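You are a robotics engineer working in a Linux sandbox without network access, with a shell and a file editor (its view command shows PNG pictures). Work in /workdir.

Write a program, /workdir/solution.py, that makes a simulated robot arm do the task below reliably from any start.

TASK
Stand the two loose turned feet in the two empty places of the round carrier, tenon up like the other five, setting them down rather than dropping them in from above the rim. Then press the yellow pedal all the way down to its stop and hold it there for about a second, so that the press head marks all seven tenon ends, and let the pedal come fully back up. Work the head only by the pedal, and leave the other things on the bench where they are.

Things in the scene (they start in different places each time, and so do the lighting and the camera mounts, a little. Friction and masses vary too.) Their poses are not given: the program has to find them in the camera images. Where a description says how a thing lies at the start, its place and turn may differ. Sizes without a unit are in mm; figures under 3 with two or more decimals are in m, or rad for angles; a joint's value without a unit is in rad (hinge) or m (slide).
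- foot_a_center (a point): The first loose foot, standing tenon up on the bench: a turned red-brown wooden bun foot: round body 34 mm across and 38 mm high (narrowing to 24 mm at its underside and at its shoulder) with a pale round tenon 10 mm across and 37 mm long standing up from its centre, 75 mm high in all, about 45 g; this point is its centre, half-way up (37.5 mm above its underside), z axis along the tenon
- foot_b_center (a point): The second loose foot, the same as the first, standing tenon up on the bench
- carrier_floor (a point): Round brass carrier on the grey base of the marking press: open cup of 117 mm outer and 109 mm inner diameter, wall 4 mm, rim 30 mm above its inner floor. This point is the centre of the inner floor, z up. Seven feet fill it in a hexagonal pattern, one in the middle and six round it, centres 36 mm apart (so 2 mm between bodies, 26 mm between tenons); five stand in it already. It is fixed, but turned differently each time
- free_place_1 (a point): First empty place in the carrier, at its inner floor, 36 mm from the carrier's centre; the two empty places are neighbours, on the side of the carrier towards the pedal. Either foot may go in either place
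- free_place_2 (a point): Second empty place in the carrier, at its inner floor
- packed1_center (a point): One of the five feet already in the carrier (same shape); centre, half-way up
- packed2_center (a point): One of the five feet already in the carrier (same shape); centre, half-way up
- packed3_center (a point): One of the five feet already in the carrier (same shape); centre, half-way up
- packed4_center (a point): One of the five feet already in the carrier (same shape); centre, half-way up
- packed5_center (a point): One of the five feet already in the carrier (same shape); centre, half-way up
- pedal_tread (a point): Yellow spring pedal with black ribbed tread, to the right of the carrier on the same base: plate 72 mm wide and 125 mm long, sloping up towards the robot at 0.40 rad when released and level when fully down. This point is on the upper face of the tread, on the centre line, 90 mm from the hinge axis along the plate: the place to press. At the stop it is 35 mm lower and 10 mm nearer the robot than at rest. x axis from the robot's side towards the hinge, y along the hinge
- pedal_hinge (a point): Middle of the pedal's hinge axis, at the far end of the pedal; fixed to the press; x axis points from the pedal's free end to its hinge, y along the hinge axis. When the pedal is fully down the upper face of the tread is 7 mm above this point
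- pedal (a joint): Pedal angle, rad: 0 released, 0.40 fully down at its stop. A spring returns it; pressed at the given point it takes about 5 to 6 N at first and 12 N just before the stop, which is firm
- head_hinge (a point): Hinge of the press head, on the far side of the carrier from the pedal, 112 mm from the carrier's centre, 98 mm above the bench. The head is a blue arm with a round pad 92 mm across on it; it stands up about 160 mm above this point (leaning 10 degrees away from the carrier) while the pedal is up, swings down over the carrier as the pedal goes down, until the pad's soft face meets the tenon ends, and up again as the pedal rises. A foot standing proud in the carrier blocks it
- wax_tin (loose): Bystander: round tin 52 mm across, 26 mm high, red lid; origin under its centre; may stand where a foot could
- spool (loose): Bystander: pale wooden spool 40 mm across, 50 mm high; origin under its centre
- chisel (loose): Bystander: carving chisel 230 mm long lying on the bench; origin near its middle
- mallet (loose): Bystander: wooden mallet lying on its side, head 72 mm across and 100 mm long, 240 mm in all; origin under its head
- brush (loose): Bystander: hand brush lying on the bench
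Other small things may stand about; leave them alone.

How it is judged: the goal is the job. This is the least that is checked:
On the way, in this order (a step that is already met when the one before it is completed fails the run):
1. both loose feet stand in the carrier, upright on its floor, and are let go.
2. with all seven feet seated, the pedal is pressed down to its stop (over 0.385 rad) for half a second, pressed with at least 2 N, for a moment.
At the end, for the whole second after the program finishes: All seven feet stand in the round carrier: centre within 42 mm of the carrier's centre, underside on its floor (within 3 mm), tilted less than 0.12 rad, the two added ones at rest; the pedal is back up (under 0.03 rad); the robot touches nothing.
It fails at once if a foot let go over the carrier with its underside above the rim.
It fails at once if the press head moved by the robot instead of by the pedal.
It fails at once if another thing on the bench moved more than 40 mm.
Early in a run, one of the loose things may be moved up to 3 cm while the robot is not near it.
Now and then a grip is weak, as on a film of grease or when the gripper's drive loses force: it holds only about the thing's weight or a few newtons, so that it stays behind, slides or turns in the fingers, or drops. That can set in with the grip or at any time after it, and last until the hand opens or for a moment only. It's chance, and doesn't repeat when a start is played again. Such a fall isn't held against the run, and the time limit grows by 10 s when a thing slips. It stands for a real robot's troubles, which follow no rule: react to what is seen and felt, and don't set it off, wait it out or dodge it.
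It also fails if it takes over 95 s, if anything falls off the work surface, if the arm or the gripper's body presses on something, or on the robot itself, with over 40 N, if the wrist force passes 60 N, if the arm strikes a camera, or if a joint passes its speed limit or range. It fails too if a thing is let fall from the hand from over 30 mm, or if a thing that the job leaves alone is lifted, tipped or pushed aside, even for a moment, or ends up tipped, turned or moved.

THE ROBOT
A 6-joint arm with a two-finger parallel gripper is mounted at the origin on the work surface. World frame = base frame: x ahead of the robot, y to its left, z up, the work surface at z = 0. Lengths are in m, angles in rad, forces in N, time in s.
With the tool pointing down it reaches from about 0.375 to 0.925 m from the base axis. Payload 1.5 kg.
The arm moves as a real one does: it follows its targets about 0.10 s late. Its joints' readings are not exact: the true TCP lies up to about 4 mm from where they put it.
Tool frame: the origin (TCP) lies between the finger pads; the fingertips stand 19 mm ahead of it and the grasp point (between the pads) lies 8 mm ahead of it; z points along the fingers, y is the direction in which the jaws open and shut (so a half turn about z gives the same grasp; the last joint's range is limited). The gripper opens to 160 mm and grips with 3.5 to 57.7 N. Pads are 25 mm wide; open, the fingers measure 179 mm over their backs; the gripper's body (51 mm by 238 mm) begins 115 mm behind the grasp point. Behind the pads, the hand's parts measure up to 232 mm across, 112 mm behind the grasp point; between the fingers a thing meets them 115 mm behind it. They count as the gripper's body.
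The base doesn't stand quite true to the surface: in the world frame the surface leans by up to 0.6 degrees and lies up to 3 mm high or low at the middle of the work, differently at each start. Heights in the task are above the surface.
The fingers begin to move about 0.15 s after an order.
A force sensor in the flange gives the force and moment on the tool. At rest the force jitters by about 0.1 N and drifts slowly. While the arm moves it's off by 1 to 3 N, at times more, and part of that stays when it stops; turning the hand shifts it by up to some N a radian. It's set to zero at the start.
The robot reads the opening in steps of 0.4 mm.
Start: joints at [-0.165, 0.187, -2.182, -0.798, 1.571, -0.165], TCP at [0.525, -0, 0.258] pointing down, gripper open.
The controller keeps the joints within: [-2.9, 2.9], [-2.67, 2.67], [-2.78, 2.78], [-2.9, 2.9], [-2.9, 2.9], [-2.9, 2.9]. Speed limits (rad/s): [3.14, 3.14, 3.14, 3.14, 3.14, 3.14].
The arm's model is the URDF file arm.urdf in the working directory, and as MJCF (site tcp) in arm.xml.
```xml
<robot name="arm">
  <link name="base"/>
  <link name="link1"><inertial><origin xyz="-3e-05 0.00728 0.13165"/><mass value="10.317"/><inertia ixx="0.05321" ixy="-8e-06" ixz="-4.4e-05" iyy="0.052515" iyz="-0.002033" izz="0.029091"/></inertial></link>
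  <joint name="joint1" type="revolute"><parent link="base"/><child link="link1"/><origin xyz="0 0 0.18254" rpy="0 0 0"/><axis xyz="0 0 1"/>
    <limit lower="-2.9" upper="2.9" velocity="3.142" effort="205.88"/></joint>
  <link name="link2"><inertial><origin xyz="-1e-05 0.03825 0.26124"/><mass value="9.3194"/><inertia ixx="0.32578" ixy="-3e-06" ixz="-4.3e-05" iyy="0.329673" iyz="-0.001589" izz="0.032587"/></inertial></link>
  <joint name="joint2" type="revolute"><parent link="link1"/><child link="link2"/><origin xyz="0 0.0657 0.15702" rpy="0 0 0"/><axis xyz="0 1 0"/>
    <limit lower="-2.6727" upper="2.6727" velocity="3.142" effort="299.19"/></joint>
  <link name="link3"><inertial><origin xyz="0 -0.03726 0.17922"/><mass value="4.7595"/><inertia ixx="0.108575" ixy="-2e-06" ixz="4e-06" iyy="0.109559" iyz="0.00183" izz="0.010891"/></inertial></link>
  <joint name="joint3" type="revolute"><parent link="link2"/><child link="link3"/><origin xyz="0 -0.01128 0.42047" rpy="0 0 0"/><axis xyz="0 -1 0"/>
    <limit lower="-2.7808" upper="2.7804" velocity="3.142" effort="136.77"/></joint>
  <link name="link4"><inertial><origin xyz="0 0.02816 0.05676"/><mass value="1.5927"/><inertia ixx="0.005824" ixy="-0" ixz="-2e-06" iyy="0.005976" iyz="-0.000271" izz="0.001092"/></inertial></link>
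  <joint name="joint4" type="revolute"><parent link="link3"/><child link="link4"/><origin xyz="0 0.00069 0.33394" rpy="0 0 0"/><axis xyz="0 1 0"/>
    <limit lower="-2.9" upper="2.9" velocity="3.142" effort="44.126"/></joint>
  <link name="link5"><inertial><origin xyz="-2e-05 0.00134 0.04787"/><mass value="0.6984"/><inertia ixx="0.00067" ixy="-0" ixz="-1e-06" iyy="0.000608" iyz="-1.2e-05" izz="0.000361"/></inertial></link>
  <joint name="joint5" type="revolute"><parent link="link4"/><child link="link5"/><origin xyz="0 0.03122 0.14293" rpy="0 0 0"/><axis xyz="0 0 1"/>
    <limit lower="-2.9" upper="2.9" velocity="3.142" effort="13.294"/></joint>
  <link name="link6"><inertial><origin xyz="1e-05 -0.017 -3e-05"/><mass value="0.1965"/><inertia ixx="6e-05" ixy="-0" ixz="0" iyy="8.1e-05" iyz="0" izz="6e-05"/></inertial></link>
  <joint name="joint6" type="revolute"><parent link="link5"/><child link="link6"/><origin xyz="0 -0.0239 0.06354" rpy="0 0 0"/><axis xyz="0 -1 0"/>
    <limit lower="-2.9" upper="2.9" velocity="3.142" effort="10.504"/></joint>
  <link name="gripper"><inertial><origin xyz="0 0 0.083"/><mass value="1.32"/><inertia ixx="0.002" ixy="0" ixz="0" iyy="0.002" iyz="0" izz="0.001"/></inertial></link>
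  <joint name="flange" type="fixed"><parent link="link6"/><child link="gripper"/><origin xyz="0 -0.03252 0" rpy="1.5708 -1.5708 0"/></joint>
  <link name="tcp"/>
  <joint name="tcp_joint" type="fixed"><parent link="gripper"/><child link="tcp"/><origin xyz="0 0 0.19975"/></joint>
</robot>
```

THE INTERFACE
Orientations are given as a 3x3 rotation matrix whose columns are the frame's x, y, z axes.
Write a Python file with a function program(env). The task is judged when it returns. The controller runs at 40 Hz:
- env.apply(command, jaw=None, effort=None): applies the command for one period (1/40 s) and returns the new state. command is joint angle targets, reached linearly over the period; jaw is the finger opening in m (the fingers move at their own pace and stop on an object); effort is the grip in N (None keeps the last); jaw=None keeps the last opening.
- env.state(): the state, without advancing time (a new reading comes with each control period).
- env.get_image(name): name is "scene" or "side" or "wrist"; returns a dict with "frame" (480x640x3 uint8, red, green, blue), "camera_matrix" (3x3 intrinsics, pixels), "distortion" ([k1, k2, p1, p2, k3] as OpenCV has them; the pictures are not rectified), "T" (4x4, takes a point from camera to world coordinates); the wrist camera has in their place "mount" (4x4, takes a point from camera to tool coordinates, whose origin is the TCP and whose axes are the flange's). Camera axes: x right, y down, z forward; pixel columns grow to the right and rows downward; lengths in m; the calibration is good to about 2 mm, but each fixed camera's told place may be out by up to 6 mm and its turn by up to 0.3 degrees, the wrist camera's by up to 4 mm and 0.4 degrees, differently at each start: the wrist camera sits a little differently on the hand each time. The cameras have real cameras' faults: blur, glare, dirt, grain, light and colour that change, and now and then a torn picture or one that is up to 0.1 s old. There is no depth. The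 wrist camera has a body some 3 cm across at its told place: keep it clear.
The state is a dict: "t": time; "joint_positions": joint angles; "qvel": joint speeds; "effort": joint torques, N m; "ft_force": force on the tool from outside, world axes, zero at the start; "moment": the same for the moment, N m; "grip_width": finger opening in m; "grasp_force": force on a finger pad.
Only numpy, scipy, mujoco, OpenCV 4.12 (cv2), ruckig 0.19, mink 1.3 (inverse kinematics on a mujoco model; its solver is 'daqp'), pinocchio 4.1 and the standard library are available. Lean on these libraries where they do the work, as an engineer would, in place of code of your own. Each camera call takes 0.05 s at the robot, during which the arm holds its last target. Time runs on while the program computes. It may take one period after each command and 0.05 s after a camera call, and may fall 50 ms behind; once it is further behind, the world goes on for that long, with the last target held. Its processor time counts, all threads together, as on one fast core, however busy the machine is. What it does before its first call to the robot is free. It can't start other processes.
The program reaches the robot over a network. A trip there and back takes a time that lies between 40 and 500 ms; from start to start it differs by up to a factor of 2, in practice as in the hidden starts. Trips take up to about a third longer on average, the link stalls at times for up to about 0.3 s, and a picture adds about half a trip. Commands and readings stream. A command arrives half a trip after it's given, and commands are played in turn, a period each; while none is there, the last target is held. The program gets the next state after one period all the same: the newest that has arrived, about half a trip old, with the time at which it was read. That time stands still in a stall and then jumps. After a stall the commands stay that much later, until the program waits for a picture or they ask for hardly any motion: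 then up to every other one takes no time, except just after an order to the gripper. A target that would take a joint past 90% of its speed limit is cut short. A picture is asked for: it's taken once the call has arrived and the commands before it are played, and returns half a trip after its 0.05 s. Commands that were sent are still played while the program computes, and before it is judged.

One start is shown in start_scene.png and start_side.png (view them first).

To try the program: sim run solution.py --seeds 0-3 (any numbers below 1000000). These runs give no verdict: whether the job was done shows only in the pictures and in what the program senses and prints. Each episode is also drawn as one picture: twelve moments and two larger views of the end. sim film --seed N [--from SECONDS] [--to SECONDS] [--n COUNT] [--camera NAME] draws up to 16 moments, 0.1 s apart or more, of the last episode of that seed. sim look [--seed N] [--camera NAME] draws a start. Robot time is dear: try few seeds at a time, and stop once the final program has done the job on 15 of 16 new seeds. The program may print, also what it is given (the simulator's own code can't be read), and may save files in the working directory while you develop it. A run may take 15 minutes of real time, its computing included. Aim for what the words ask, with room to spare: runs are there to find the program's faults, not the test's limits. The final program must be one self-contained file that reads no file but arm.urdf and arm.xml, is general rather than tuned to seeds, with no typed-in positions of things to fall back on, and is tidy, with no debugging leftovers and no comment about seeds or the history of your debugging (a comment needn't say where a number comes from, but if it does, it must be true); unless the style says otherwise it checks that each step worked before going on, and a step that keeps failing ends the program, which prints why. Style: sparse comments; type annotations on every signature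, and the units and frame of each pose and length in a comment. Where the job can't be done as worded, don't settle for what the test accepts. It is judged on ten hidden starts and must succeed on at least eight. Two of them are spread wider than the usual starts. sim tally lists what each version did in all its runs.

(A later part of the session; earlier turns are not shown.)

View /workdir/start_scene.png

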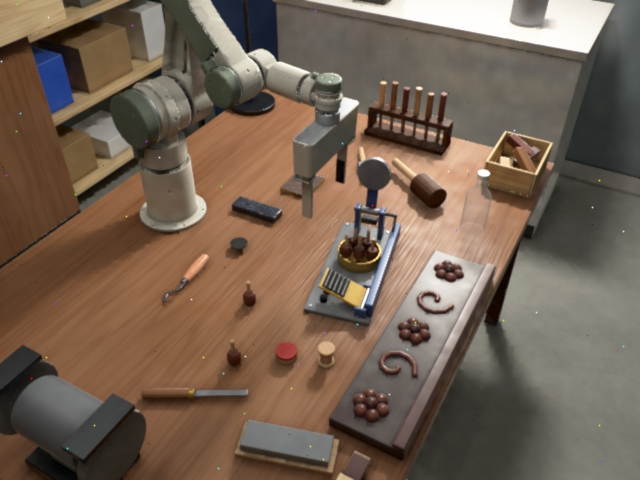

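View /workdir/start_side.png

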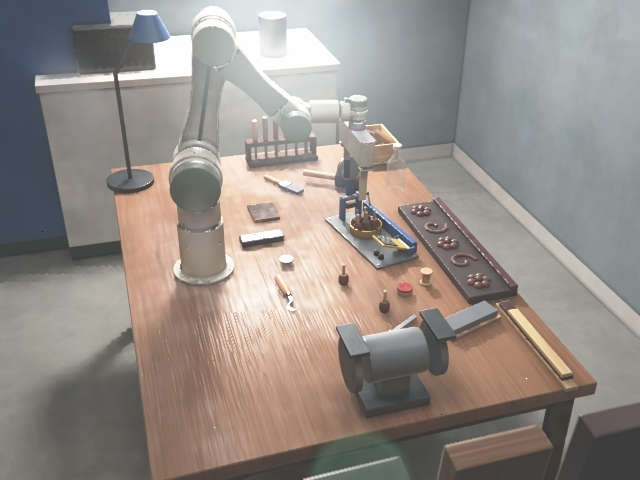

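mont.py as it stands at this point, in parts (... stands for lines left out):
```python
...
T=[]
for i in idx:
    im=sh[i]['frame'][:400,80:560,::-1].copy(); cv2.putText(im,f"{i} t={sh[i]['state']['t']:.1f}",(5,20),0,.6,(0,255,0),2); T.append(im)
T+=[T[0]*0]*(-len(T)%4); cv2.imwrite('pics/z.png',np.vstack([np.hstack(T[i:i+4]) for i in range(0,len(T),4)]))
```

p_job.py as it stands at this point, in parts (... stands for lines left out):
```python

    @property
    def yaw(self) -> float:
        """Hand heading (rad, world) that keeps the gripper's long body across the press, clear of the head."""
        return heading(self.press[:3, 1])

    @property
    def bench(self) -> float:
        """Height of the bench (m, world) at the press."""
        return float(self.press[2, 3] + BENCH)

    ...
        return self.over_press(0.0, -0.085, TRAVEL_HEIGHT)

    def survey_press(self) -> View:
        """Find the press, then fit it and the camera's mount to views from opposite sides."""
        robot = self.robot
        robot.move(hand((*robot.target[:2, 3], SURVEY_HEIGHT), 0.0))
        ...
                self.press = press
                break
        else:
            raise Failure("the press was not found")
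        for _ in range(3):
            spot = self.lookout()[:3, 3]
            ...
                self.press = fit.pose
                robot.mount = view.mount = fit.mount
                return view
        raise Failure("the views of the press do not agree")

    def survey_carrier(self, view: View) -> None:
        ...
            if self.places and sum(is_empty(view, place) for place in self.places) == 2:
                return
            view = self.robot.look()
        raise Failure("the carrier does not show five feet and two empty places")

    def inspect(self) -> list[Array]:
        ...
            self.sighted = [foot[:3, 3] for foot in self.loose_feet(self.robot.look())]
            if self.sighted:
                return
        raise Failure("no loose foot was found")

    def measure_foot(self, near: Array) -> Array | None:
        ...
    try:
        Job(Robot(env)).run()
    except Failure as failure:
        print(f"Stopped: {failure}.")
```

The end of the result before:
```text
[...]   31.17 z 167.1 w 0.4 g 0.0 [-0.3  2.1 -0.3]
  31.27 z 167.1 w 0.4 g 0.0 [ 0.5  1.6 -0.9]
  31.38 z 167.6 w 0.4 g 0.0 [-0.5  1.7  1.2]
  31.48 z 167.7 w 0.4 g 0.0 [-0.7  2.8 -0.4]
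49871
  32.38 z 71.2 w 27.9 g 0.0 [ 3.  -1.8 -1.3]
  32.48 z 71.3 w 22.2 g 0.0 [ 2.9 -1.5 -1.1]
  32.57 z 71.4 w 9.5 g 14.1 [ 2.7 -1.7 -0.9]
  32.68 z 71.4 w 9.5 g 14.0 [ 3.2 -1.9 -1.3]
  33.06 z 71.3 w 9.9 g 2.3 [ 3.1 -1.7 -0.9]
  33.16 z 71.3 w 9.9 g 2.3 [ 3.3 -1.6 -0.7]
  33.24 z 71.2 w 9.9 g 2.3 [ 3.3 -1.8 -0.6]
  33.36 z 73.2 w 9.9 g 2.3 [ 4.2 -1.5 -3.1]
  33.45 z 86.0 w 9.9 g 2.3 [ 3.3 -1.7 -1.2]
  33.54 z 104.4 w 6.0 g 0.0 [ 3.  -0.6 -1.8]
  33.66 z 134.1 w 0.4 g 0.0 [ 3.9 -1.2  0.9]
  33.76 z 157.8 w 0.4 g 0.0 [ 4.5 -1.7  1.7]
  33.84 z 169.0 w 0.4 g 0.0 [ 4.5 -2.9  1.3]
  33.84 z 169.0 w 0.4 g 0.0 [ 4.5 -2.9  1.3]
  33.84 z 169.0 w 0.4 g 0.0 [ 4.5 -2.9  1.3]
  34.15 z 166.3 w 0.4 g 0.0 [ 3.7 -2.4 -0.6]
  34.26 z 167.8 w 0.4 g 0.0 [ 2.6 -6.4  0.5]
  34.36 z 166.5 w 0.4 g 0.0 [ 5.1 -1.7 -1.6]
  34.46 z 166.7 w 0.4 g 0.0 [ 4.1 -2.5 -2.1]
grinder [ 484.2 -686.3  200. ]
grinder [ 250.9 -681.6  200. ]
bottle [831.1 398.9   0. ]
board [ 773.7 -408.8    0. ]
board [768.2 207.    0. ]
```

```bash
cd /workdir; cat > t9.py <<'E'
from t4 import *
import sys
np.set_printoptions(precision=3)
R=[]
for n in RUNS:
    vs,sh,log=load(n); P=sh[-1]['press']
    for i,v in enumerate(vs):
        if v.tool[2,3]<.11 or sh[i]['state']['grip_width']<.02: continue
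        for k,b in enumerate(foot_blobs(v,.026)):
            if np.linalg.norm(b[:2]-P[:2,3])<.07: continue
            f=fit_standing(v,b); foot=f.pose
            if f.support<.35: continue
            t=v.colour(apply(foot,circle(.003,TENON_END-.002,8))); bd=v.colour(apply(foot,circle(.012,0,24))); o=v.colour(apply(foot,circle(.024,0,24)))
            c=v.project(foot[:3,3]).round().astype(int).clip(0,[639,479]); im=cv2.copyMakeBorder((np.exp(v.image)-20)[...,::-1].astype(np.uint8),50,50,50,50,0)[c[1]:c[1]+100,c[0]:c[0]+100]
            im=cv2.resize(im,(160,160)); 
            for j,tx in enumerate((f"s{f.support:.2f} k{k}",f"p{(t-bd)@PALE:.2f} r{(bd-t)@RED:.2f}",f"R{bd@RED:.2f} o{(o-bd)@PALE:.2f}")): cv2.putText(im,tx,(2,(14,140,156)[j]),0,.5,(0,255,0),1)
            R.append((f.support,im))
R.sort(key=lambda r:r[0]); T=[r[1] for r in R][:120]; print(len(R)); T+=[T[0]*0]*(-len(T)%12); cv2.imwrite('pics/z.png',np.vstack([np.hstack(T[i:i+12]) for i in range(0,len(T),12)]))
E
python3 t9.py
```

View /workdir/pics/z.png

```text
190
```

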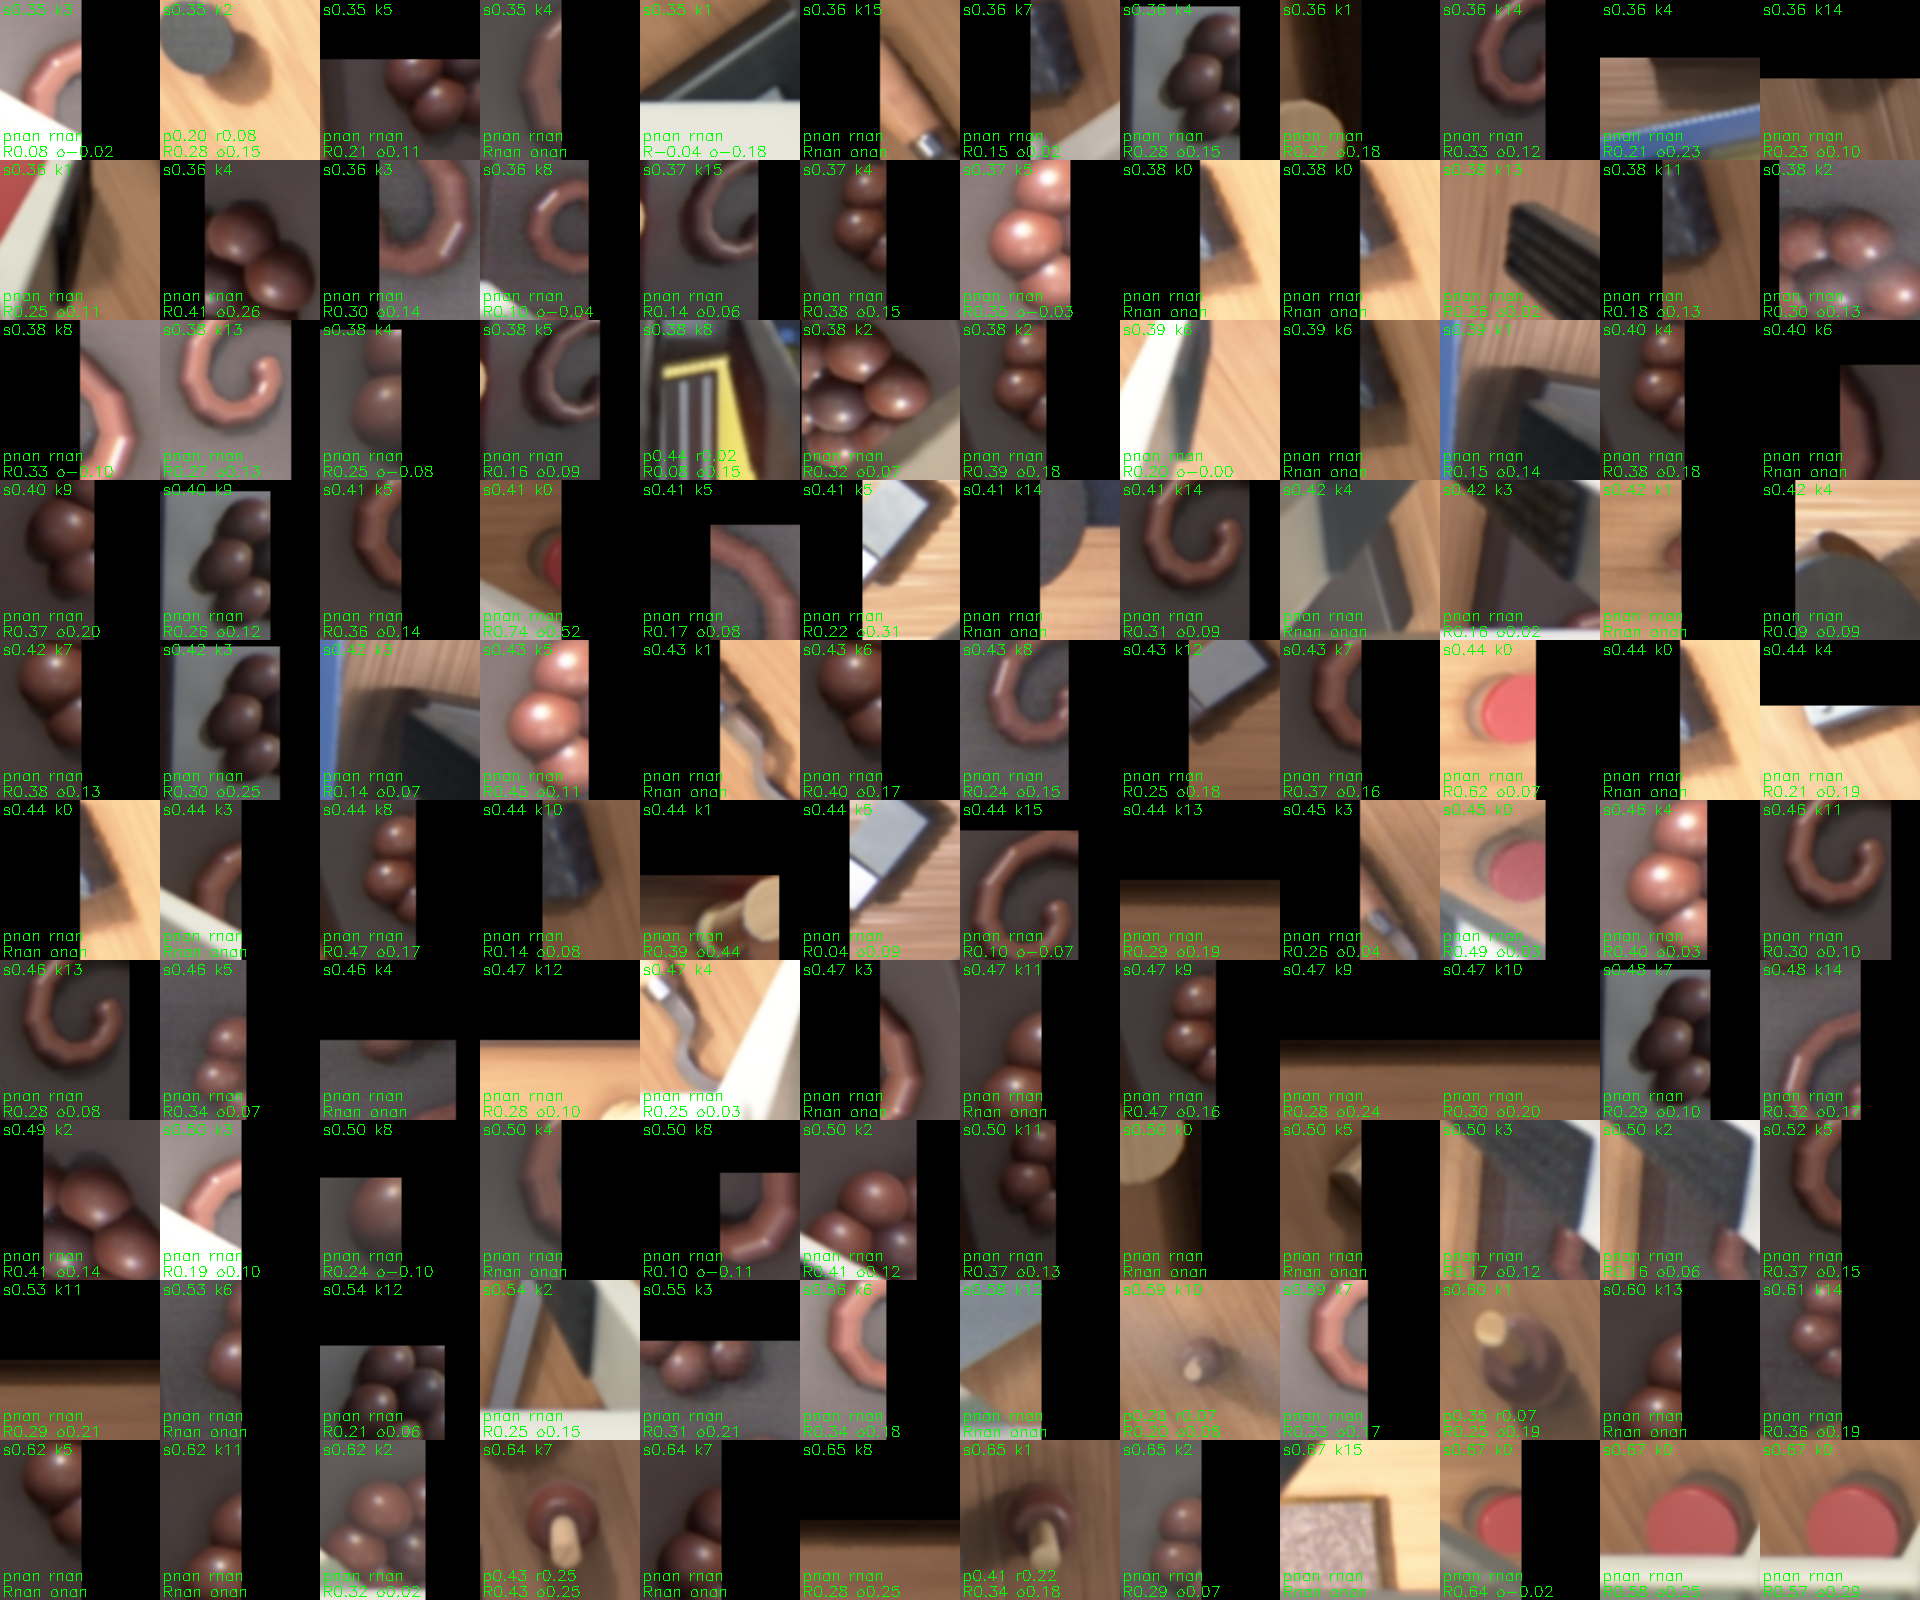

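```bash
cd /workdir; python3 - <<'E'
s=open('p_vision.py').read()
s=s.replace('''    support: float  # share of the visible outline that lies on edges, in the worst view
''','''    support: float  # share of the visible outline that lies on edges, in the worst view
    seen: float  # share of the outline that is visible, in the worst view
''')
s=s.replace("tuple[View, Array, Array, Array, int]:","tuple[View, Array, Array, Array, Array]:").replace("normals[found], int(visible.sum())","normals[found], visible")
s=s.replace("max(m[-1], 12)","max(m[-1].sum(), 12)").replace("return Fit(*unpack(x), float(support))","return Fit(*unpack(x), float(support), float(min(m[-1].mean() for m in matches)))")
a=s.index("def foot_colours_agree"); b=s.index("def foot_blobs")
s=s[:a]+s[b:]
a=s.index("def fit_standing")
s=s[:a]+'''def is_foot(view: View, fit: Fit) -> bool:
    """Whether a fit shows a whole foot: its outline, and a pale tenon on a reddish body."""
    tenon = view.colour(apply(fit.pose, circle(0.003, TENON_END - 0.003, 8)))
    body = view.colour(apply(fit.pose, circle(0.012, 0.0, 24)))
    return bool(fit.support > 0.47 and fit.seen > 0.75 and (tenon - body) @ PALE > 0.1 and body @ RED > 0.1)


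def tilt(foot: Array) -> float:
    """Angle (rad) between a foot's tenon and the vertical."""
    return float(np.arccos(np.clip(foot[2, 2], -1, 1)))


def recognise(view: View, belly: Array, tilts: Sequence[float]) -> Fit | None:
    """The foot near a belly position (m, world), upright or at about one of the tilts (rad)."""
    fits = [fit_model([view], foot_outline, pose(belly), (0.02, 0.02, 0, 0, 0, 0), 0.018)]
    if fits[0].support < 0.75:
        guesses = [pose(belly, bearing * Z) @ pose((0, 0, 0), angle * Y)
                   for angle in tilts for bearing in np.arange(20) * np.pi / 10]
        tried = [slide_onto(view, foot_outline(view, guess), guess, 0.014) for guess in guesses]
        best, contrast = max(tried, key=lambda found: found[1])
        if contrast > 0.3:
            fit = fit_model([view], foot_outline, best, (0.003, 0.003, 0.003, 0.15, 0.15, 0))
            if tilt(fit.pose) > 0.15:
                fits.append(fit)
    return max((fit for fit in fits if is_foot(view, fit)), default=None,
               key=lambda fit: fit.support + 0.1 * (fit is fits[0]))


def find_clearing(view: View, z: float) -> Array:
    """The barest patch of bench (m, world, at height z) below the camera."""
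    blurred = cv2.GaussianBlur(view.image, (0, 0), 2.5)
    edges = np.hypot(*(cv2.Sobel(blurred, cv2.CV_32F, *order) for order in ((1, 0), (0, 1)))).max(axis=2)
    edges[view.clear == 0] = edges.max()
    patch = np.concatenate([circle(radius, 0.0, 64) for radius in np.arange(0.005, 0.08, 0.007)])
    spots = np.array([(view.eye[0] + x, view.eye[1] + y, z)
                      for x in np.arange(-0.08, 0.09, 0.02) for y in np.arange(-0.12, 0.17, 0.02)])
    clutter = cv2.remap(edges, view.project(spots[:, None] + patch).astype(np.float32), None, cv2.INTER_LINEAR,
                        borderMode=cv2.BORDER_REPLICATE)
    return spots[(clutter ** 3).mean(axis=1).argmin()]


# ---------------------------------------------------------------- the carrier

def seat(press: Array, bearing: float | None) -> Array:
    """Pose of a foot seated in the carrier at a bearing (rad, press frame), or in its middle."""
    x, y = (0, 0) if bearing is None else PITCH * np.array([np.cos(bearing), np.sin(bearing)])
    return pose(apply(press, (x, y, FLOOR + BELLY)))


def tenon_contrast(view: View, foot: Array) -> float:
    """How much paler the tenon's end is than what surrounds it, if a foot is at this pose."""
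    end = view.colour(apply(foot, circle(0.0035, TENON_END, 12)))
    around = view.colour(apply(foot, circle(0.0075, TENON_END, 16)))
    shoulder = view.colour(apply(foot, circle(0.012, SHOULDER, 16)))
    return float((2 * end - around - shoulder) @ PALE)


def is_empty(view: View, place: Array) -> bool:
    """Whether brass rather than red-brown wood shows at a place in the carrier."""
    return bool(view.colour(apply(place, circle(0.010, 0.005, 24))) @ (YELLOW - RED) > 0)


def seated_at(view: View, place: Array) -> Array | None:
    """Position (m, world) of the foot in a place, if its tenon is where a seated foot's would be."""
    fit = fit_model([view], tenon_outline, place, (0.004, 0.004, 0, 0, 0, 0), 0.004)
    upright = np.linalg.norm((fit.pose - place)[:2, 3]) < 0.005
    shown = fit.support > 0.4 and tenon_contrast(view, fit.pose) > 0.15
    return fit.pose[:3, 3] if upright and shown and not is_empty(view, place) else None


def find_places(view: View, press: Array) -> list[Array]:
    """Poses of the carrier's seven places, from the feet that stand in it; none if they are not made out."""
    sixths = np.arange(6) * np.pi / 3
    turn = max(np.arange(0, np.pi / 3, 0.03),
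               key=lambda a: np.sort([tenon_contrast(view, seat(press, a + s)) for s in sixths])[2:].sum())
    errors = [np.sin(heading(apply(np.linalg.inv(press), foot)) - bearing) for bearing in turn + sixths
              if (foot := seated_at(view, seat(press, bearing))) is not None]
    if len(errors) < 3:
        return []
    return [seat(press, None)] + [seat(press, bearing) for bearing in turn + np.median(errors) + sixths]
'''
s=s.replace('''    along, out = plate_axes(PEDAL_TRAVEL - angle)''','''    along, out = plate_axes(REST_SLOPE - angle)''')
open('p_vision.py','w').write(s)
E
cat > p_robot.py <<'E'


# ---------------------------------------------------------------- the robot

PERIOD = 0.025  # s
TURN_RADIUS = 0.22  # m of path that one rad of turning counts for
CONTACT = 3.5  # N


def hand(position: Array | Sequence[float], yaw: float) -> Array:
    """Tool pose pointing down, TCP at position (m, world), the camera's side at heading yaw (rad, world)."""
    return pose(position, yaw * Z) @ pose((0, 0, 0), np.pi * X)


def shifted(frame: Array, offset: Array) -> Array:
    """A pose moved by offset (m, world)."""
    return pose(offset) @ frame


def raised(frame: Array, z: float) -> Array:
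    """A pose moved straight up to height z (m, world), unless it is higher already."""
    return shifted(frame, max(z - frame[2, 3], 0.0) * Z)


class Path:
    """Straight legs through tool poses at up to speed (m/s), overlapped in time to round the corners."""

    def __init__(self, start: Array, stops: Sequence[Array], speed: float) -> None:
        self.start, self.duration = start, 0.0
        self.legs: list[tuple[float, Trajectory, Array, Array]] = []  # begin (s), profile, shift (m), turn (rad); world
        for a, b in zip([start, *stops], stops):
            shift, turn = b[:3, 3] - a[:3, 3], Rotation.from_matrix(b[:3, :3] @ a[:3, :3].T).as_rotvec()
            length = np.hypot(np.linalg.norm(shift), TURN_RADIUS * np.linalg.norm(turn))
            if length < 1e-5:
                continue
            limits, profile = InputParameter(1), Trajectory(1)
            limits.target_position, limits.max_velocity = [1.0], [speed / length]
            limits.max_acceleration, limits.max_jerk = [(0.3 + 2 * speed) / length], [6.0 / length]
            Ruckig(1).calculate(limits, profile)
            if self.legs:
                self.duration -= min(0.35, 0.4 * profile.duration, 0.4 * self.legs[-1][1].duration)
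            self.legs.append((self.duration, profile, shift, turn))
            self.duration += profile.duration

    def at(self, t: float) -> Array:
        """Tool pose t seconds after the start."""
        tool = self.start.copy()
        for begin, profile, shift, turn in self.legs:
            share = profile.at_time(float(np.clip(t - begin, 0, profile.duration)))[0][0]
            tool[:3, :3] = cv2.Rodrigues(share * turn)[0] @ tool[:3, :3]
            tool[:3, 3] += share * shift
        return tool


class Robot:
    def __init__(self, env: Any) -> None:
        self.model = mujoco.MjModel.from_xml_path("arm.xml")
        self.configuration = mink.Configuration(self.model)
        self.task = mink.FrameTask("tcp", "site", position_cost=1.0, orientation_cost=1.0)
        self.env, self.state = env, env.state()
        self.mount: Array | None = None  # camera to tool, once calibrated
        self.joints = np.array(self.state["joint_positions"])  # rad, as last commanded
        self.target = self.forward(self.joints)  # tool pose, as last commanded
        self.forces = [np.zeros(3)] * 3  # N, world: the latest readings
        self.zero = np.zeros(3)  # N, world
        self.stale = 0  # periods since the last new reading
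        self.held_width = 0.0  # m: of the thing gripped, 0 if none
        self.lost_at: Array | None = None  # m, world: the TCP when that thing left the fingers

    def forward(self, joints: Array) -> Array:
        """Tool pose at joint angles (rad)."""
        self.configuration.update(joints)
        return self.configuration.get_transform_frame_to_world("tcp", "site").as_matrix()

    def inverse(self, tool: Array, joints: Array) -> Array | None:
        """Joint angles (rad) near the given ones that reach a tool pose, if there are any."""
        self.configuration.update(joints)
        self.task.set_target(mink.SE3.from_matrix(tool))
        for _ in range(6):
            velocity = mink.solve_ik(self.configuration, [self.task], 1.0, "daqp", damping=1e-8)
            self.configuration.integrate_inplace(velocity, 1.0)
            if np.abs(self.task.compute_error(self.configuration)).max() < 2e-5:
                angles = self.configuration.q.copy()
                return angles if (np.abs(angles) < self.model.jnt_range[:, 1] - 0.05).all() else None
        return None

    def hull(self, joints: Array) -> Array:
        """Points (m, world) along the underside of the gripper's body, the camera and the wrist."""
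        tool = self.forward(joints)
        body = [(x, y, -0.107) for x in (-0.026, 0.026) for y in np.linspace(-0.119, 0.119, 7)]
        links = np.array([self.configuration.data.body(name).xpos for name in ("link4", "link5", "link6")])
        return np.r_[apply(tool, body), [apply(tool, self.mount[:3, 3]) - 0.02 * Z], links - 0.07 * Z]

    @property
    def tool(self) -> Array:
        """Tool pose by the joints' readings."""
        return self.forward(self.state["joint_positions"])

    @property
    def force(self) -> Array:
        """Force on the tool (N, world) since the last tare."""
        return np.mean(self.forces, axis=0) - self.zero

    @property
    def opening(self) -> float:
        """Finger opening (m)."""
        return float(self.state["grip_width"])

    @property
    def lost(self) -> bool:
        return self.lost_at is not None

    def step(self, tool: Array | None = None, jaw: float | None = None, effort: float | None = None) -> None:
        """One control period, towards a tool pose and a finger opening (m) if given."""
        if tool is not None:
            joints = self.inverse(tool, self.joints)
            if joints is None:
                raise Failure(f"the arm cannot reach {tool[:3, 3].round(3)}")
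            self.joints, self.target = joints, tool
        before, self.state = self.state["t"], self.env.apply(self.joints, jaw=jaw, effort=effort)
        self.stale = self.stale + 1 if self.state["t"] == before else 0
        self.forces = [*self.forces[1:], np.array(self.state["ft_force"])]
        if self.opening < 0.6 * self.held_width and not self.lost:
            self.lost_at = self.tool[:3, 3]

    def wait(self, seconds: float, until: Callable[[], bool] = lambda: False) -> bool:
        """Hold still for a time or until a condition is met; whether it was."""
        for _ in range(round(seconds / PERIOD)):
            self.step()
            if until():
                return True
        return False

    def settle(self) -> None:
        self.wait(1.5, lambda: np.abs(self.state["joint_positions"] - self.joints).max() < 0.002
                  and np.abs(self.state["qvel"]).max() < 0.012)

    def tare(self) -> None:
        self.settle()
        self.wait(0.1)
        self.zero = np.mean(self.forces, axis=0)

    def move(self, *stops: Array, speed: float = 0.4) -> None:
        """Move through tool poses at up to speed (m/s); brakes on the way if the thing held is lost."""
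        path, t, rate = Path(self.target, stops, speed), 0.0, 1.0
        while t < path.duration and rate > 0:
            t += rate * PERIOD
            self.step(path.at(t))
            if self.lost:
                rate -= PERIOD / 0.25

    def look(self) -> View:
        self.settle()
        shot = self.env.get_image("wrist")
        self.state = self.env.state()
        return View(shot, self.tool, shot["mount"] if self.mount is None else self.mount, self.opening)

    def open_to(self, opening: float) -> None:
        """Let go: open the fingers to a width (m) and wait for them."""
        self.held_width, self.lost_at = 0.0, None
        self.step(jaw=opening)
        if not self.wait(2.0, lambda: self.opening > opening - 0.002):
            raise Failure("the fingers do not open")

    def grip(self, width: float, effort: float) -> bool:
        """Grip a thing of this width (m) with effort (N), afresh if the grip feels weak; whether it holds."""
        opening = self.opening
        for _ in range(3):
            self.step(jaw=0.0, effort=effort)
            self.wait(1.5, lambda: self.opening < 0.6 * width or self.state["grasp_force"] > 1.5)
            self.wait(0.3)
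            between = abs(self.opening - width) < 0.2 * width + 0.001
            if between and self.state["grasp_force"] > 0.6 * effort:
                self.held_width = width
                return True
            print("The grip feels weak: gripping again." if between else "The fingers missed the foot.")
            self.open_to(opening)
            if not between:
                break
        return False

    def creep(self, remaining: float, slowest: float) -> float:
        """Downward speed (m/s) with a contact expected after remaining (m); 0 while the readings lag."""
        speed = float(np.clip(3 * (remaining - 0.004), slowest, 0.028))
        lead = self.tool[2, 3] - self.target[2, 3]
        return speed if self.stale < 3 and lead < 0.002 + 0.25 * speed else 0.0

    def lower(self, z: float, beyond: float = 0.006) -> float:
        """Lower the TCP, yielding to side forces, until it meets something, the thing held is lost, or it is
        beyond (m) past the height z (m, world) where contact is due. Returns how far above z it stopped (m)."""
        self.tare()
        start, offset, speed = self.target, np.zeros(3), 0.0
        for _ in range(round(8.0 / PERIOD)):
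            remaining = self.target[2, 3] - z
            if self.force[2] > CONTACT or self.lost:
                offset[2] = max(offset[2], self.tool[2, 3] - start[2, 3]) + (0.003 if self.lost else 0.0003)
                self.step(shifted(start, offset))
                break
            if remaining < -beyond:
                break
            side = np.linalg.norm(self.force[:2])
            speed = min(self.creep(remaining, 0.006), speed + 0.003) if side < 7 else 0.0
            offset[2] -= speed * PERIOD
            if side > 2.5 and not self.stale:
                give = min(0.002 * (side - 2.5), 0.006) * PERIOD * self.force[:2] / side
                offset[:2] = np.clip(offset[:2] + give, -0.006, 0.006)
            self.step(shifted(start, offset))
        return float(self.target[2, 3] - z)

    def set_down(self, z: float) -> float:
        """As lower(), but an early contact has to be felt twice."""
        gap = self.lower(z)
        if gap > 0.007 and not self.lost:
            self.move(shifted(self.target, 0.002 * Z), speed=0.05)
            gap = self.lower(z)
        return gap
E
cat > p_job.py <<'E'


# ---------------------------------------------------------------- the job

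TENON_GRIP, BODY_GRIP = 14.0, 20.0  # N
PEDAL_FORCE = 20.0  # N: well over the spring's 12 N, so the stop takes the rest
PEDAL_DROP = 0.035  # m: the tread's travel at the place to press
GRASP_HEIGHT = SHOULDER + 0.009 + FINGERTIP  # m: TCP above a held foot's belly
CARRY_GAP, HOVER_GAP = 0.085, 0.050  # m: a held foot above its seat, clear of the tenons and of the shoulders
SURVEY_HEIGHT = 0.32  # m, world: the fingertips clear the raised head
TRAVEL_HEIGHT = 0.16  # m above the bench: the fingertips clear all but the head
# TCP x, y (m, world) from which the wrist camera covers the bench in front of the robot.
PRESS_SWEEP = ((0.53, 0.10), (0.62, 0.20), (0.44, 0.26), (0.60, -0.10))
FOOT_SWEEP = ((0.47, -0.30), (0.40, -0.16), (0.58, -0.24), (0.45, -0.45), (0.44, 0.10), (0.62, 0.04))
# m, press frame: side steps that bring a thing out from behind glare or dirt on the lens.
SIDE_STEPS = ((0.0, 0.0), (0.035, -0.01), (-0.035, 0.005))
LYING, LEANING = (np.pi / 2,), (0.3, 0.6, 0.9, 1.3)  # rad: tilts to try


class Job:
    def __init__(self, robot: Robot) -> None:
        self.robot = robot
        self.press = np.eye(4)  # pose
        self.places: list[Array] = []  # poses of seated feet
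        self.sighted: list[Array] = []  # m, world: where loose feet should be
        self.clearing: Array | None = None  # m, world: bare bench on which to put a foot down

    @property
    def yaw(self) -> float:
        """Hand heading (rad, world) that keeps the gripper's long body across the press, clear of the head."""
        return heading(self.press[:3, 1])

    @property
    def bench(self) -> float:
        """Height of the bench (m, world) at the press."""
        return float(self.press[2, 3] + BENCH)

    def hand_at(self, point: Array) -> Array:
        """Tool pose at a point (m, world), with the wrist turned as it is at the carrier."""
        return hand(point, self.yaw + heading(point) - heading(self.press[:3, 3]))

    def lookout(self, step: Sequence[float]) -> Array:
        """Tool pose between pedal and carrier with the camera above the carrier, plus a step (m, press frame)."""
        return hand(apply(self.press, (step[0], step[1] - 0.085, BENCH + TRAVEL_HEIGHT)), self.yaw)

    def travel(self, tool: Array) -> None:
        """Rise clear of the things on the bench, then go to a tool pose."""
        self.robot.move(raised(self.robot.target, self.bench + TRAVEL_HEIGHT), tool)

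    def survey_press(self) -> View:
        """Find the press, then fit it and the camera's mount to views from opposite sides."""
        robot = self.robot
        for spot in PRESS_SWEEP:
            robot.move(raised(robot.target, SURVEY_HEIGHT), hand((*spot, SURVEY_HEIGHT), 0.0))
            overview = robot.look()
            if (press := find_press(overview)) is not None:
                self.press = press
                break
        else:
            raise Failure("the press was not found")
        for step in SIDE_STEPS:
            facing = self.lookout(step)
            reverse = hand(facing[:3, 3], self.yaw - 3.0)
            robot.move(raised(reverse, min(robot.target[2, 3], SURVEY_HEIGHT - 0.03)), reverse)
            opposite = robot.look()
            robot.move(facing)
            view = robot.look()
            fit = fit_model([overview, opposite, view], lambda *_: PRESS, self.press,
                            (0.01, 0.01, 0.005, 0.0012, 0.0012, 0.03), 0.012, (7e-4, 7e-4, 0, 8e-4, 8e-4, 8e-4))
            log("press", fit.pose[:3, 3], heading(fit.pose[:3, 0]), fit.support, "mount", 1e3 * (fit.mount - view.mount)[:3, 3])
            if fit.support > 0.5:
                self.press = fit.pose
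                robot.mount = view.mount = fit.mount
                return view
            robot.move(hand((*facing[:2, 3], SURVEY_HEIGHT), 0.0))
            overview = robot.look()
        raise Failure("the views of the press do not agree")

    def survey_carrier(self, view: View) -> list[Array]:
        """Find the carrier's places; returns the poses of the two empty ones, the farther one first."""
        for step in SIDE_STEPS:
            if any(step):
                self.travel(self.lookout(step))
                view = self.robot.look()
            self.places = find_places(view, self.press)
            empty = [place for place in self.places if is_empty(view, place)]
            if len(empty) == 2 and np.linalg.norm((empty[0] - empty[1])[:3, 3]) < 1.2 * PITCH:
                self.places.sort(key=lambda place: -place[:3, 3] @ self.press[:3, 0])
                return [place for place in self.places if is_empty(view, place)]
        raise Failure("the carrier does not show five feet and two empty places")

    def inspect(self) -> tuple[list[Array], list[Array]]:
        """Look into the carrier: poses of its empty places, and of those with a foot that is not seated."""
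        empty, doubtful = [], self.places
        for step in SIDE_STEPS:
            self.travel(self.lookout(step))
            view = self.robot.look()
            log(" | ".join(f"{'E' if is_empty(view, p) else ''}{(1e3 * ((f := fit_model([view], tenon_outline, p, (0.004, 0.004, 0, 0, 0, 0), 0.004)).pose - p)[:2, 3]).round(1)} {f.support:.2f} {tenon_contrast(view, f.pose):.2f}" for p in self.places))
            empty += [place for place in doubtful if is_empty(view, place)]
            doubtful = [place for place in doubtful if not is_empty(view, place) and seated_at(view, place) is None]
            if not doubtful:
                break
        return empty, doubtful

    def loose_feet(self, view: View, near: Array, radius: float) -> list[Array]:
        """Poses of the feet seen outside the carrier within radius (m) of a point (m, world), nearest first."""
        feet: list[Array] = []
        for blob in foot_blobs(view, self.bench + BELLY):
            taken = any(np.linalg.norm(blob - foot[:3, 3]) < 0.025 for foot in feet)
            in_carrier = np.linalg.norm((blob - self.press[:3, 3])[:2]) < RIM_RADII[1] + 0.005
            if not taken and not in_carrier and np.linalg.norm((blob - near)[:2]) < radius:
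                if fit := recognise(view, blob, LYING):
                    log("  foot", fit.pose[:3, 3], tilt(fit.pose), fit.support)
                    feet.append(fit.pose)
        return sorted(feet, key=lambda foot: np.linalg.norm((foot[:3, 3] - near)[:2]))

    def search(self) -> None:
        """Sweep the bench until a loose foot is sighted."""
        robot = self.robot
        robot.step(jaw=0.16)
        for spot in FOOT_SWEEP:
            self.travel(hand((*spot, SURVEY_HEIGHT), 0.0))
            view = robot.look()
            if self.clearing is None:
                self.clearing = find_clearing(view, self.bench)
            feet = self.loose_feet(view, view.eye, 0.4)
            self.sighted = [foot[:3, 3] for foot in feet if 0.33 < np.linalg.norm(foot[:2, 3]) < 0.9]
            if self.sighted:
                return
        raise Failure("no loose foot was found")

    def measure(self, near: Array, in_carrier: bool = False) -> Array | None:
        """Pose of the foot near a point (m, world), from two close views; leaves the hand above it."""
        robot = self.robot
        robot.step(jaw=0.08)
        misses = 0
        for _ in range(4):
            step = self.press[:3, :2] @ SIDE_STEPS[misses]
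            self.travel(self.hand_at(np.r_[near[:2], self.bench + TRAVEL_HEIGHT] + step) @ pose(-0.06 * X))
            first = robot.look()
            if in_carrier:
                feet = [fit.pose] if (fit := recognise(first, near, LEANING)) else []
            else:
                feet = self.loose_feet(first, near, 0.2)
            if feet:
                foot, moved = feet[0], np.linalg.norm((feet[0][:3, 3] - near)[:2])
                near = foot[:3, 3]
                if moved > 0.035:
                    continue
                robot.move(self.hand_at(near + 0.105 * Z + 0.3 * step))
                second = robot.look()
                turn = 0.15 if tilt(foot) > 0 else 0.0
                fit = fit_model([first, second], foot_outline, foot, (0.01, 0.01, 0.01, turn, turn, 0), 0.009)
                log("measured", fit.pose[:3, 3], tilt(fit.pose), fit.support, "bench", self.bench)
                if is_foot(second, fit):
                    return fit.pose
            misses += 1
            if misses == (3 if feet else 2):
                break
        return None

    def note_loss(self) -> bool:
        """If the foot has left the fingers, open them and remember where; whether it has."""
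        lost_at = self.robot.lost_at
        if lost_at is not None:
            print("The foot slipped out of the fingers.")
            log("lost", lost_at)
            self.sighted.insert(0, lost_at)
            self.robot.open_to(0.022)
        return lost_at is not None

    def put_on_bench(self, tool: Array) -> None:
        """Set the held foot down from just above the tool pose at which it should land, and let go."""
        robot = self.robot
        gap = robot.set_down(tool[2, 3])
        log("bench gap", gap)
        if self.note_loss():
            return
        if gap > 0.035:
            raise Failure("something is in the way of putting the foot down")
        self.sighted.insert(0, self.clearing)
        robot.open_to(robot.held_width + 0.02)

    def transfer(self, foot: Array, place: Array) -> None:
        """Carry an upright foot by its tenon to a place in the carrier and set it down there."""
        robot = self.robot
        robot.step(jaw=0.028)
        grasp = self.hand_at(foot[:3, 3] + GRASP_HEIGHT * Z)
        robot.move(grasp, speed=0.12)
        robot.settle()
        if not robot.grip(2 * TENON_RADIUS, TENON_GRIP):
            self.sighted.insert(0, foot[:3, 3])
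            return
        seated = hand(place[:3, 3] + GRASP_HEIGHT * Z, self.yaw)
        height = seated[2, 3] + CARRY_GAP
        past_pedal = raised(hand(apply(self.press, (-0.125, -0.17, 0.0)), self.yaw), height)
        behind_pedal = apply(np.linalg.inv(self.press), foot[:3, 3])[1] < -0.2
        robot.move(raised(grasp, height), *[past_pedal] * int(behind_pedal), raised(seated, height),
                   shifted(seated, HOVER_GAP * Z), speed=0.25)
        gap = HOVER_GAP if robot.lost else robot.set_down(seated[2, 3])
        log("lowered", gap, robot.force, robot.opening, 1e3 * (robot.target - seated)[:3, 3])
        if self.note_loss():
            return
        if gap < 0.02:
            robot.open_to(0.022)
            return
        print("The foot does not go in: putting it down for a fresh grip.")
        parked = self.hand_at(self.clearing + (BELLY + GRASP_HEIGHT) * Z)
        robot.move(raised(robot.target, height), past_pedal, raised(parked, height), shifted(parked, 0.04 * Z), speed=0.25)
        if not self.note_loss():
            self.put_on_bench(parked)

    def is_safe(self, stops: Sequence[Array]) -> bool:
        """Whether the arm can follow these tool poses with its wrist and hand above everything."""
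        robot = self.robot
        path, joints = Path(robot.target, stops, 0.3), robot.joints
        for t in np.arange(0.2, path.duration + 0.2, 0.2):
            before, joints = joints, robot.inverse(path.at(t), joints)
            if joints is None or np.abs(joints - before).max() > 0.2 * 2.4:
                return False
            x, y, z = apply(np.linalg.inv(self.press), robot.hull(joints)).T
            over_press = (np.abs(x) < 0.11) & (np.abs(y) < 0.23)
            if (z - BENCH < np.where(over_press, np.where(y > 0.08, 0.27, 0.10), 0.055)).any():
                return False
        return True

    def plan_righting(self, foot: Array) -> tuple[Array, Array, list[Array]]:
        """Tool poses (grasp, landing, way between) that stand a fallen foot in the clearing or, failing
        that, lay it there so that it can be stood up next."""
        axis, lying = foot[:3, 2], tilt(foot) > 1.2
        across = np.cross(Z, axis) / np.linalg.norm(np.cross(Z, axis))
        centre = foot[:3, 3] if lying else apply(foot, (TENON_END - 0.010) * Z)
        height = self.bench + TRAVEL_HEIGHT
        for righted in (True, False):
            lean = tilt(foot) / 2 if lying and righted else 0.0
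            back = cv2.Rodrigues(lean * across)[0] @ Z
            # Once the foot is stood up the hand leans the other way, so it faces away from the bearing.
            bearings = np.pi + np.array([1.0, -1.0, 0.5, -0.5, 1.5, -1.5]) if righted else (-1.0, 1.0)
            belly = self.clearing + (BELLY if righted or not lying else BODY_RADIUS) * Z
            for bearing in bearings:
                turn = pose(belly, (heading(self.clearing) + bearing - heading(axis)) * Z)
                carry = turn @ pose((0, 0, 0), -righted * tilt(foot) * across) @ pose(-foot[:3, 3])
                for jaw_axis in (across, -across):
                    grasp = pose(centre + (FINGERTIP - 0.008) * back)
                    grasp[:3, :3] = np.c_[np.cross(back, jaw_axis), jaw_axis, -back]
                    landing = carry @ grasp
                    way = [raised(grasp, height), raised(landing, height), shifted(landing, 0.025 * Z)]
                    leave = [landing, raised(landing, height), self.hand_at(np.r_[self.clearing[:2], height])]
                    if self.is_safe([raised(grasp, height), grasp, *way, *leave]):
                        log("plan", lying, righted, bearing)
                        return grasp, landing, way
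        raise Failure("a fallen foot lies where the hand cannot get at it")

    def right(self, foot: Array) -> None:
        """Pick up a foot that lies or leans and put it in the clearing, upright if the arm can."""
        robot = self.robot
        width, effort = (2 * BODY_RADIUS, BODY_GRIP) if tilt(foot) > 1.2 else (2 * TENON_RADIUS, TENON_GRIP)
        grasp, landing, way = self.plan_righting(foot)
        robot.step(jaw=width + 0.014)
        robot.move(way[0], shifted(grasp, 0.04 * Z), speed=0.3)
        gap = robot.lower(grasp[2, 3], beyond=0.0)
        log("righting gap", gap)
        if gap > 0.0005:
            robot.move(shifted(robot.target, 0.001 * Z), speed=0.05)
        robot.settle()
        if gap > 0.007 or not robot.grip(width, effort):
            self.sighted.insert(0, foot[:3, 3])
            return
        robot.move(*way, speed=0.3)
        if not self.note_loss():
            self.put_on_bench(landing)

    def fill_carrier(self, empty: list[Array]) -> None:
        """Bring feet to the empty places (poses) until all seven are seen to be seated."""
        askew: list[Array] = []
        for _ in range(10):
            if askew:
                foot = self.measure(np.mean([place[:3, 3] for place in askew], axis=0), in_carrier=True)
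                if foot is None:
                    raise Failure("a foot is not seated, and how it lies cannot be made out")
            else:
                if not self.sighted:
                    self.search()
                foot = self.measure(self.sighted.pop(0))
                if foot is None:
                    continue
            if tilt(foot) > 0.1:
                self.right(foot)
            elif not askew:
                self.transfer(foot, empty[0])
            if askew or np.linalg.norm((self.robot.target - self.press)[:2, 3]) < 0.15:
                before, (empty, askew) = len(empty), self.inspect()
                if len(empty) < before:
                    self.sighted = [p for p in self.sighted if np.linalg.norm((p - self.press[:3, 3])[:2]) > 0.15]
            if not empty and not askew:
                return
        raise Failure("the feet are still not seated after ten tries")

    def work_pedal(self) -> None:
        """Press the pedal to its stop with closed fingers, hold it for a second, and let it rise."""
        robot = self.robot
        robot.step(jaw=0.0, effort=BODY_GRIP)

        def at(angle: float) -> Array:
            """Tool pose with the fingertips on the tread at a pedal angle (rad)."""
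            return hand(apply(self.press, tread_point(angle)) + FINGERTIP * Z, self.yaw)

        angle, touched = -0.17, None  # rad; m, world: the TCP's height on first feeling the pedal
        robot.move(raised(at(angle), robot.target[2, 3]), at(angle), speed=0.25)
        robot.tare()
        for _ in range(round(12.0 / PERIOD)):
            if robot.force[2] > PEDAL_FORCE - 3 or angle > PEDAL_TRAVEL + 0.1:
                break
            if touched is None and robot.force[2] > 4.0:
                touched = robot.tool[2, 3]
            remaining = PEDAL_DROP - (0.0 if touched is None else touched - robot.target[2, 3])
            angle += robot.creep(remaining + 0.002, 0.003) * PERIOD / PEDAL_ARM
            robot.step(at(angle))
        held = 0.0  # s
        stopped = touched is not None and robot.force[2] > PEDAL_FORCE - 3
        at_stop = stopped and touched - robot.tool[2, 3] > PEDAL_DROP - 0.0015
        log("pedal", angle, robot.force, touched and touched - robot.tool[2, 3])
        for _ in range(round(4.0 / PERIOD) if at_stop else 0):
            if not robot.stale:
                angle += np.clip(2e-4 * (PEDAL_FORCE - robot.force[2]), -0.002, 0.002) * PERIOD / PEDAL_ARM
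            robot.step(at(angle))
            held = held + PERIOD if robot.force[2] > PEDAL_FORCE - 5 else 0.0
            if held >= 1.0:
                break
        log("held", held, robot.force, touched and touched - robot.tool[2, 3])
        robot.move(at(angle / 2), at(-0.17), speed=0.06)
        if held < 1.0:
            self.travel(self.lookout(SIDE_STEPS[0]))
            raise Failure("the pedal could not be held at its stop")

    def pedal_is_up(self) -> bool:
        """Whether the tread is seen at its resting slope."""
        self.robot.step(jaw=0.16)
        for step in SIDE_STEPS:
            self.travel(self.lookout(step))
            fit = fit_model([self.robot.look()], lambda *_: TREAD, self.press, (0.001, 0.001, 0.001, 0, 0, 0))
            log("up", fit.support, fit.seen, 1e3 * (fit.pose - self.press)[:3, 3])
            if fit.support > 0.6 and np.linalg.norm((fit.pose - self.press)[:3, 3]) < 0.003:
                return True
        return False

    def run(self) -> None:
        self.fill_carrier(self.survey_carrier(self.survey_press()))
        self.work_pedal()
        if not self.pedal_is_up():
            raise Failure("the pedal has not come back up")
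        if any(self.inspect()):
            raise Failure("a foot is no longer seated after pressing")
        print("Done: seven feet seated and marked, pedal up.")


def program(env: Any) -> None:
    try:
        Job(Robot(env)).run()
    except Failure as failure:
        print(f"Stopped: {failure}.")
E
sed -i 's/^PEDAL_TRAVEL = 0.40$/PEDAL_ARM = 0.090  # hinge to the place to press\nPEDAL_TRAVEL = 0.40/; s/hinge + 0.090 \* along/hinge + PEDAL_ARM * along/' p_vision.py
cat p_vision.py p_robot.py p_job.py p_dev.py > dev.py; sim run dev.py --seeds 6-8
```

```text
seed 6: ran (53.11 s, 2.04 s of it while the program computed)
  peaks (forces smoothed over 0.04 s; joint_speed as a share of its limit): {'wrist_N': 21.43, 'joint_speed': 0.58}
  printed:
      6.68 press [0.6041 0.2274 0.054 ] -0.0544 0.6789 mount [-0.1343 -1.2957 -0.0308]
      9.38   foot [ 0.4549 -0.4223  0.03  ] 0.0 0.8354
      9.38   foot [ 0.5768 -0.2954  0.03  ] 0.0 0.9659
     11.59   foot [ 0.5766 -0.2957  0.03  ] 0.0 0.7955
     13.22 measured [ 0.5765 -0.2958  0.0297] 0.0 0.55 bench 0.008
     23.14 lowered -0.0001 [-1.3739 -0.2027  4.3771] 0.0095 [ 0.      0.     -0.0887]
     24.97 [-0.4  0.4] 0.78 0.82 | [-0.4 -0.6] 0.84 0.76 | [0.4 0.3] 1.00 0.77 | [ 0.3 -0.4] 0.91 0.95 | [ 0.1 -0.1] 0.78 0.81 | E[ 3.8 -3.7] 0.12 0.13 | [0.1 0.3] 0.69 0.84
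     27.82   foot [ 0.4554 -0.425   0.03  ] 0.0 0.9432
     29.31 measured [ 0.4553 -0.4249  0.0293] 0.0 0.725 bench 0.008
     39.37 lowered -0.0012 [-1.0156 -0.1313  4.2677] 0.0095 [ 0.      0.     -1.1839]
     41.09 [-0.4 -0.2] 0.84 0.79 | [-0.5 -1.1] 0.78 0.74 | [ 0.4 -0.2] 1.00 0.81 | [ 0.4 -0.9] 0.88 0.89 | [ 0.3 -1.1] 0.75 0.86 | [0.3 0.1] 0.88 0.83 | [ 0.2 -0.2] 0.69 0.86
     47.77 pedal 0.4176 [-6.2745 -0.1897 17.1898] 0.0361
     48.77 held 1.0 [-8.2713 -0.1809 19.9744] 0.0362
     51.27 up 1.0 0.6207 [ 0.2254 -0.2496  0.5408]
     51.46 [-0.3  0.3] 0.81 0.80 | [-0.4 -0.7] 0.88 0.69 | [0.5 0.1] 1.00 0.77 | [ 0.4 -0.4] 0.88 0.94 | [ 0.3 -0.4] 0.88 0.84 | [0.2 0.5] 0.97 0.80 | [0.  0.3] 0.72 0.80
    Done: seven feet seated and marked, pedal up.
    data/r_63008.pkl
seed 7: ran (50.32 s, 1.16 s of it while the program computed)
  peaks (forces smoothed over 0.04 s; joint_speed as a share of its limit): {'wrist_N': 23.1, 'joint_speed': 0.58}
  printed:
      6.82 press [0.5193 0.1088 0.0514] -0.1034 0.6574 mount [0.053  0.307  0.0121]
      9.47   foot [ 0.3831 -0.3184  0.0274] 0.0 0.8734
      9.47   foot [ 0.4381 -0.3097  0.0274] 0.0 0.85
     11.63   foot [ 0.3819 -0.3185  0.0274] 0.0 0.8148
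     11.63   foot [ 0.4374 -0.3097  0.0274] 0.0 1.0
     13.07 measured [ 0.4374 -0.31    0.0248] 0.0 0.85 bench 0.0054
     21.78 lowered 0.0036 [-0.3668  0.3904  4.3803] 0.0095 [0.     0.     3.6348]
     23.56 [-0.7 -0.6] 0.75 0.44 | [-0.8  0.2] 0.91 0.56 | [-0.2 -0.1] 0.62 0.51 | [ 0.1 -0.3] 0.88 0.64 | E[ 3.2 -2.3] 0.22 0.00 | [-0.7 -0.5] 0.84 0.75 | [-1.  -0.3] 0.84 0.67
     25.84   foot [ 0.3816 -0.3186  0.0274] 0.0 1.0
     27.12 measured [ 0.3815 -0.3187  0.0243] 0.0 0.8125 bench 0.0054
     36.31 lowered 0.0004 [-0.7696 -0.066   4.6708] 0.0095 [ 0.     -0.      0.4084]
     38.11 [-0.6 -0.2] 0.72 0.44 | [-0.8  0.2] 0.81 0.54 | [-0.   0.1] 0.72 0.49 | [-0.  -0.1] 0.84 0.73 | [-0.5  0.4] 1.00 0.73 | [-0.7 -0.5] 0.75 0.76 | [-1.4 -0.2] 0.69 0.68
     44.66 pedal 0.4013 [-4.7     2.6788 17.5301] 0.0353
     45.66 held 1.0 [-6.7815  3.1543 21.5608] 0.0354
     48.17 up 1.0 0.6207 [ 0.27   -0.0231  0.481 ]
     48.59 [-0.7 -0. ] 0.78 0.45 | [-0.7  0.1] 0.78 0.56 | [0.1 0. ] 0.75 0.50 | [-0.1 -0.4] 0.94 0.72 | [-0.6  0.2] 1.00 0.72 | [-0.7 -0.6] 0.78 0.77 | [-0.8 -0.4] 0.81 0.67
    Done: seven feet seated and marked, pedal up.
    data/r_11631.pkl
seed 8: ran (61.04 s, 1.64 s of it while the program computed)
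  peaks (forces smoothed over 0.04 s; joint_speed as a share of its limit): {'wrist_N': 11.13, 'joint_speed': 0.58}
  printed:
      7.00 press [0.5955 0.2282 0.0486] 0.1171 0.6729 mount [1.2394 0.8036 0.2812]
      9.88   foot [ 0.4079 -0.3054  0.0246] 0.0 0.875
      9.88   foot [ 0.4732 -0.5156  0.0246] 0.0 1.0
     12.47   foot [ 0.4083 -0.3059  0.0246] 0.0 1.0
     14.00 measured [ 0.4083 -0.3058  0.025 ] 0.0 0.725 bench 0.0026
     23.99 lowered -0.0006 [-0.5159 -0.3417  3.9277] 0.0095 [ 0.      0.     -0.6025]
     25.82 [-0.6 -0.5] 0.69 0.52 | [-0.3 -0. ] 0.91 0.49 | [0.3 0.5] 0.81 0.49 | [-0.1 -0.1] 1.00 0.58 | [ 0.1 -0.1] 0.78 0.78 | E[-3.4  0.6] 0.19 0.06 | [-0.7  0.1] 0.75 0.86
     29.07   foot [ 0.4736 -0.5164  0.0246] 0.0 1.0
     30.77 measured [ 0.4735 -0.5162  0.0267] 0.0 0.7625 bench 0.0026
     41.48 lowered -0.0003 [ 0.2619 -0.2354  4.6699] 0.0095 [ 0.      0.     -0.3125]
     43.44 [-0.4 -0.1] 0.91 0.57 | [-0.5  0.1] 0.75 0.48 | [0.1 0.6] 0.88 0.51 | [-0.3  0.1] 1.00 0.63 | [0.1 0.2] 0.75 0.73 | [0.1 0.7] 1.00 0.84 | [-1.   0.2] 0.72 0.85
     57.42 pedal 0.3365 [-0.9417  1.4825 11.3737] 0.0304
     57.42 held 0.0 [-0.9417  1.4825 11.3737] 0.0304
    Stopped: the pedal could not be held at its stop.
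    data/r_56045.pkl
seed 6 drawn, picture: /workdir/pics/film_15_6.png
seed 7 drawn, picture: /workdir/pics/film_15_7.png
seed 8 drawn, picture: /workdir/pics/film_15_8.png
3 run
```

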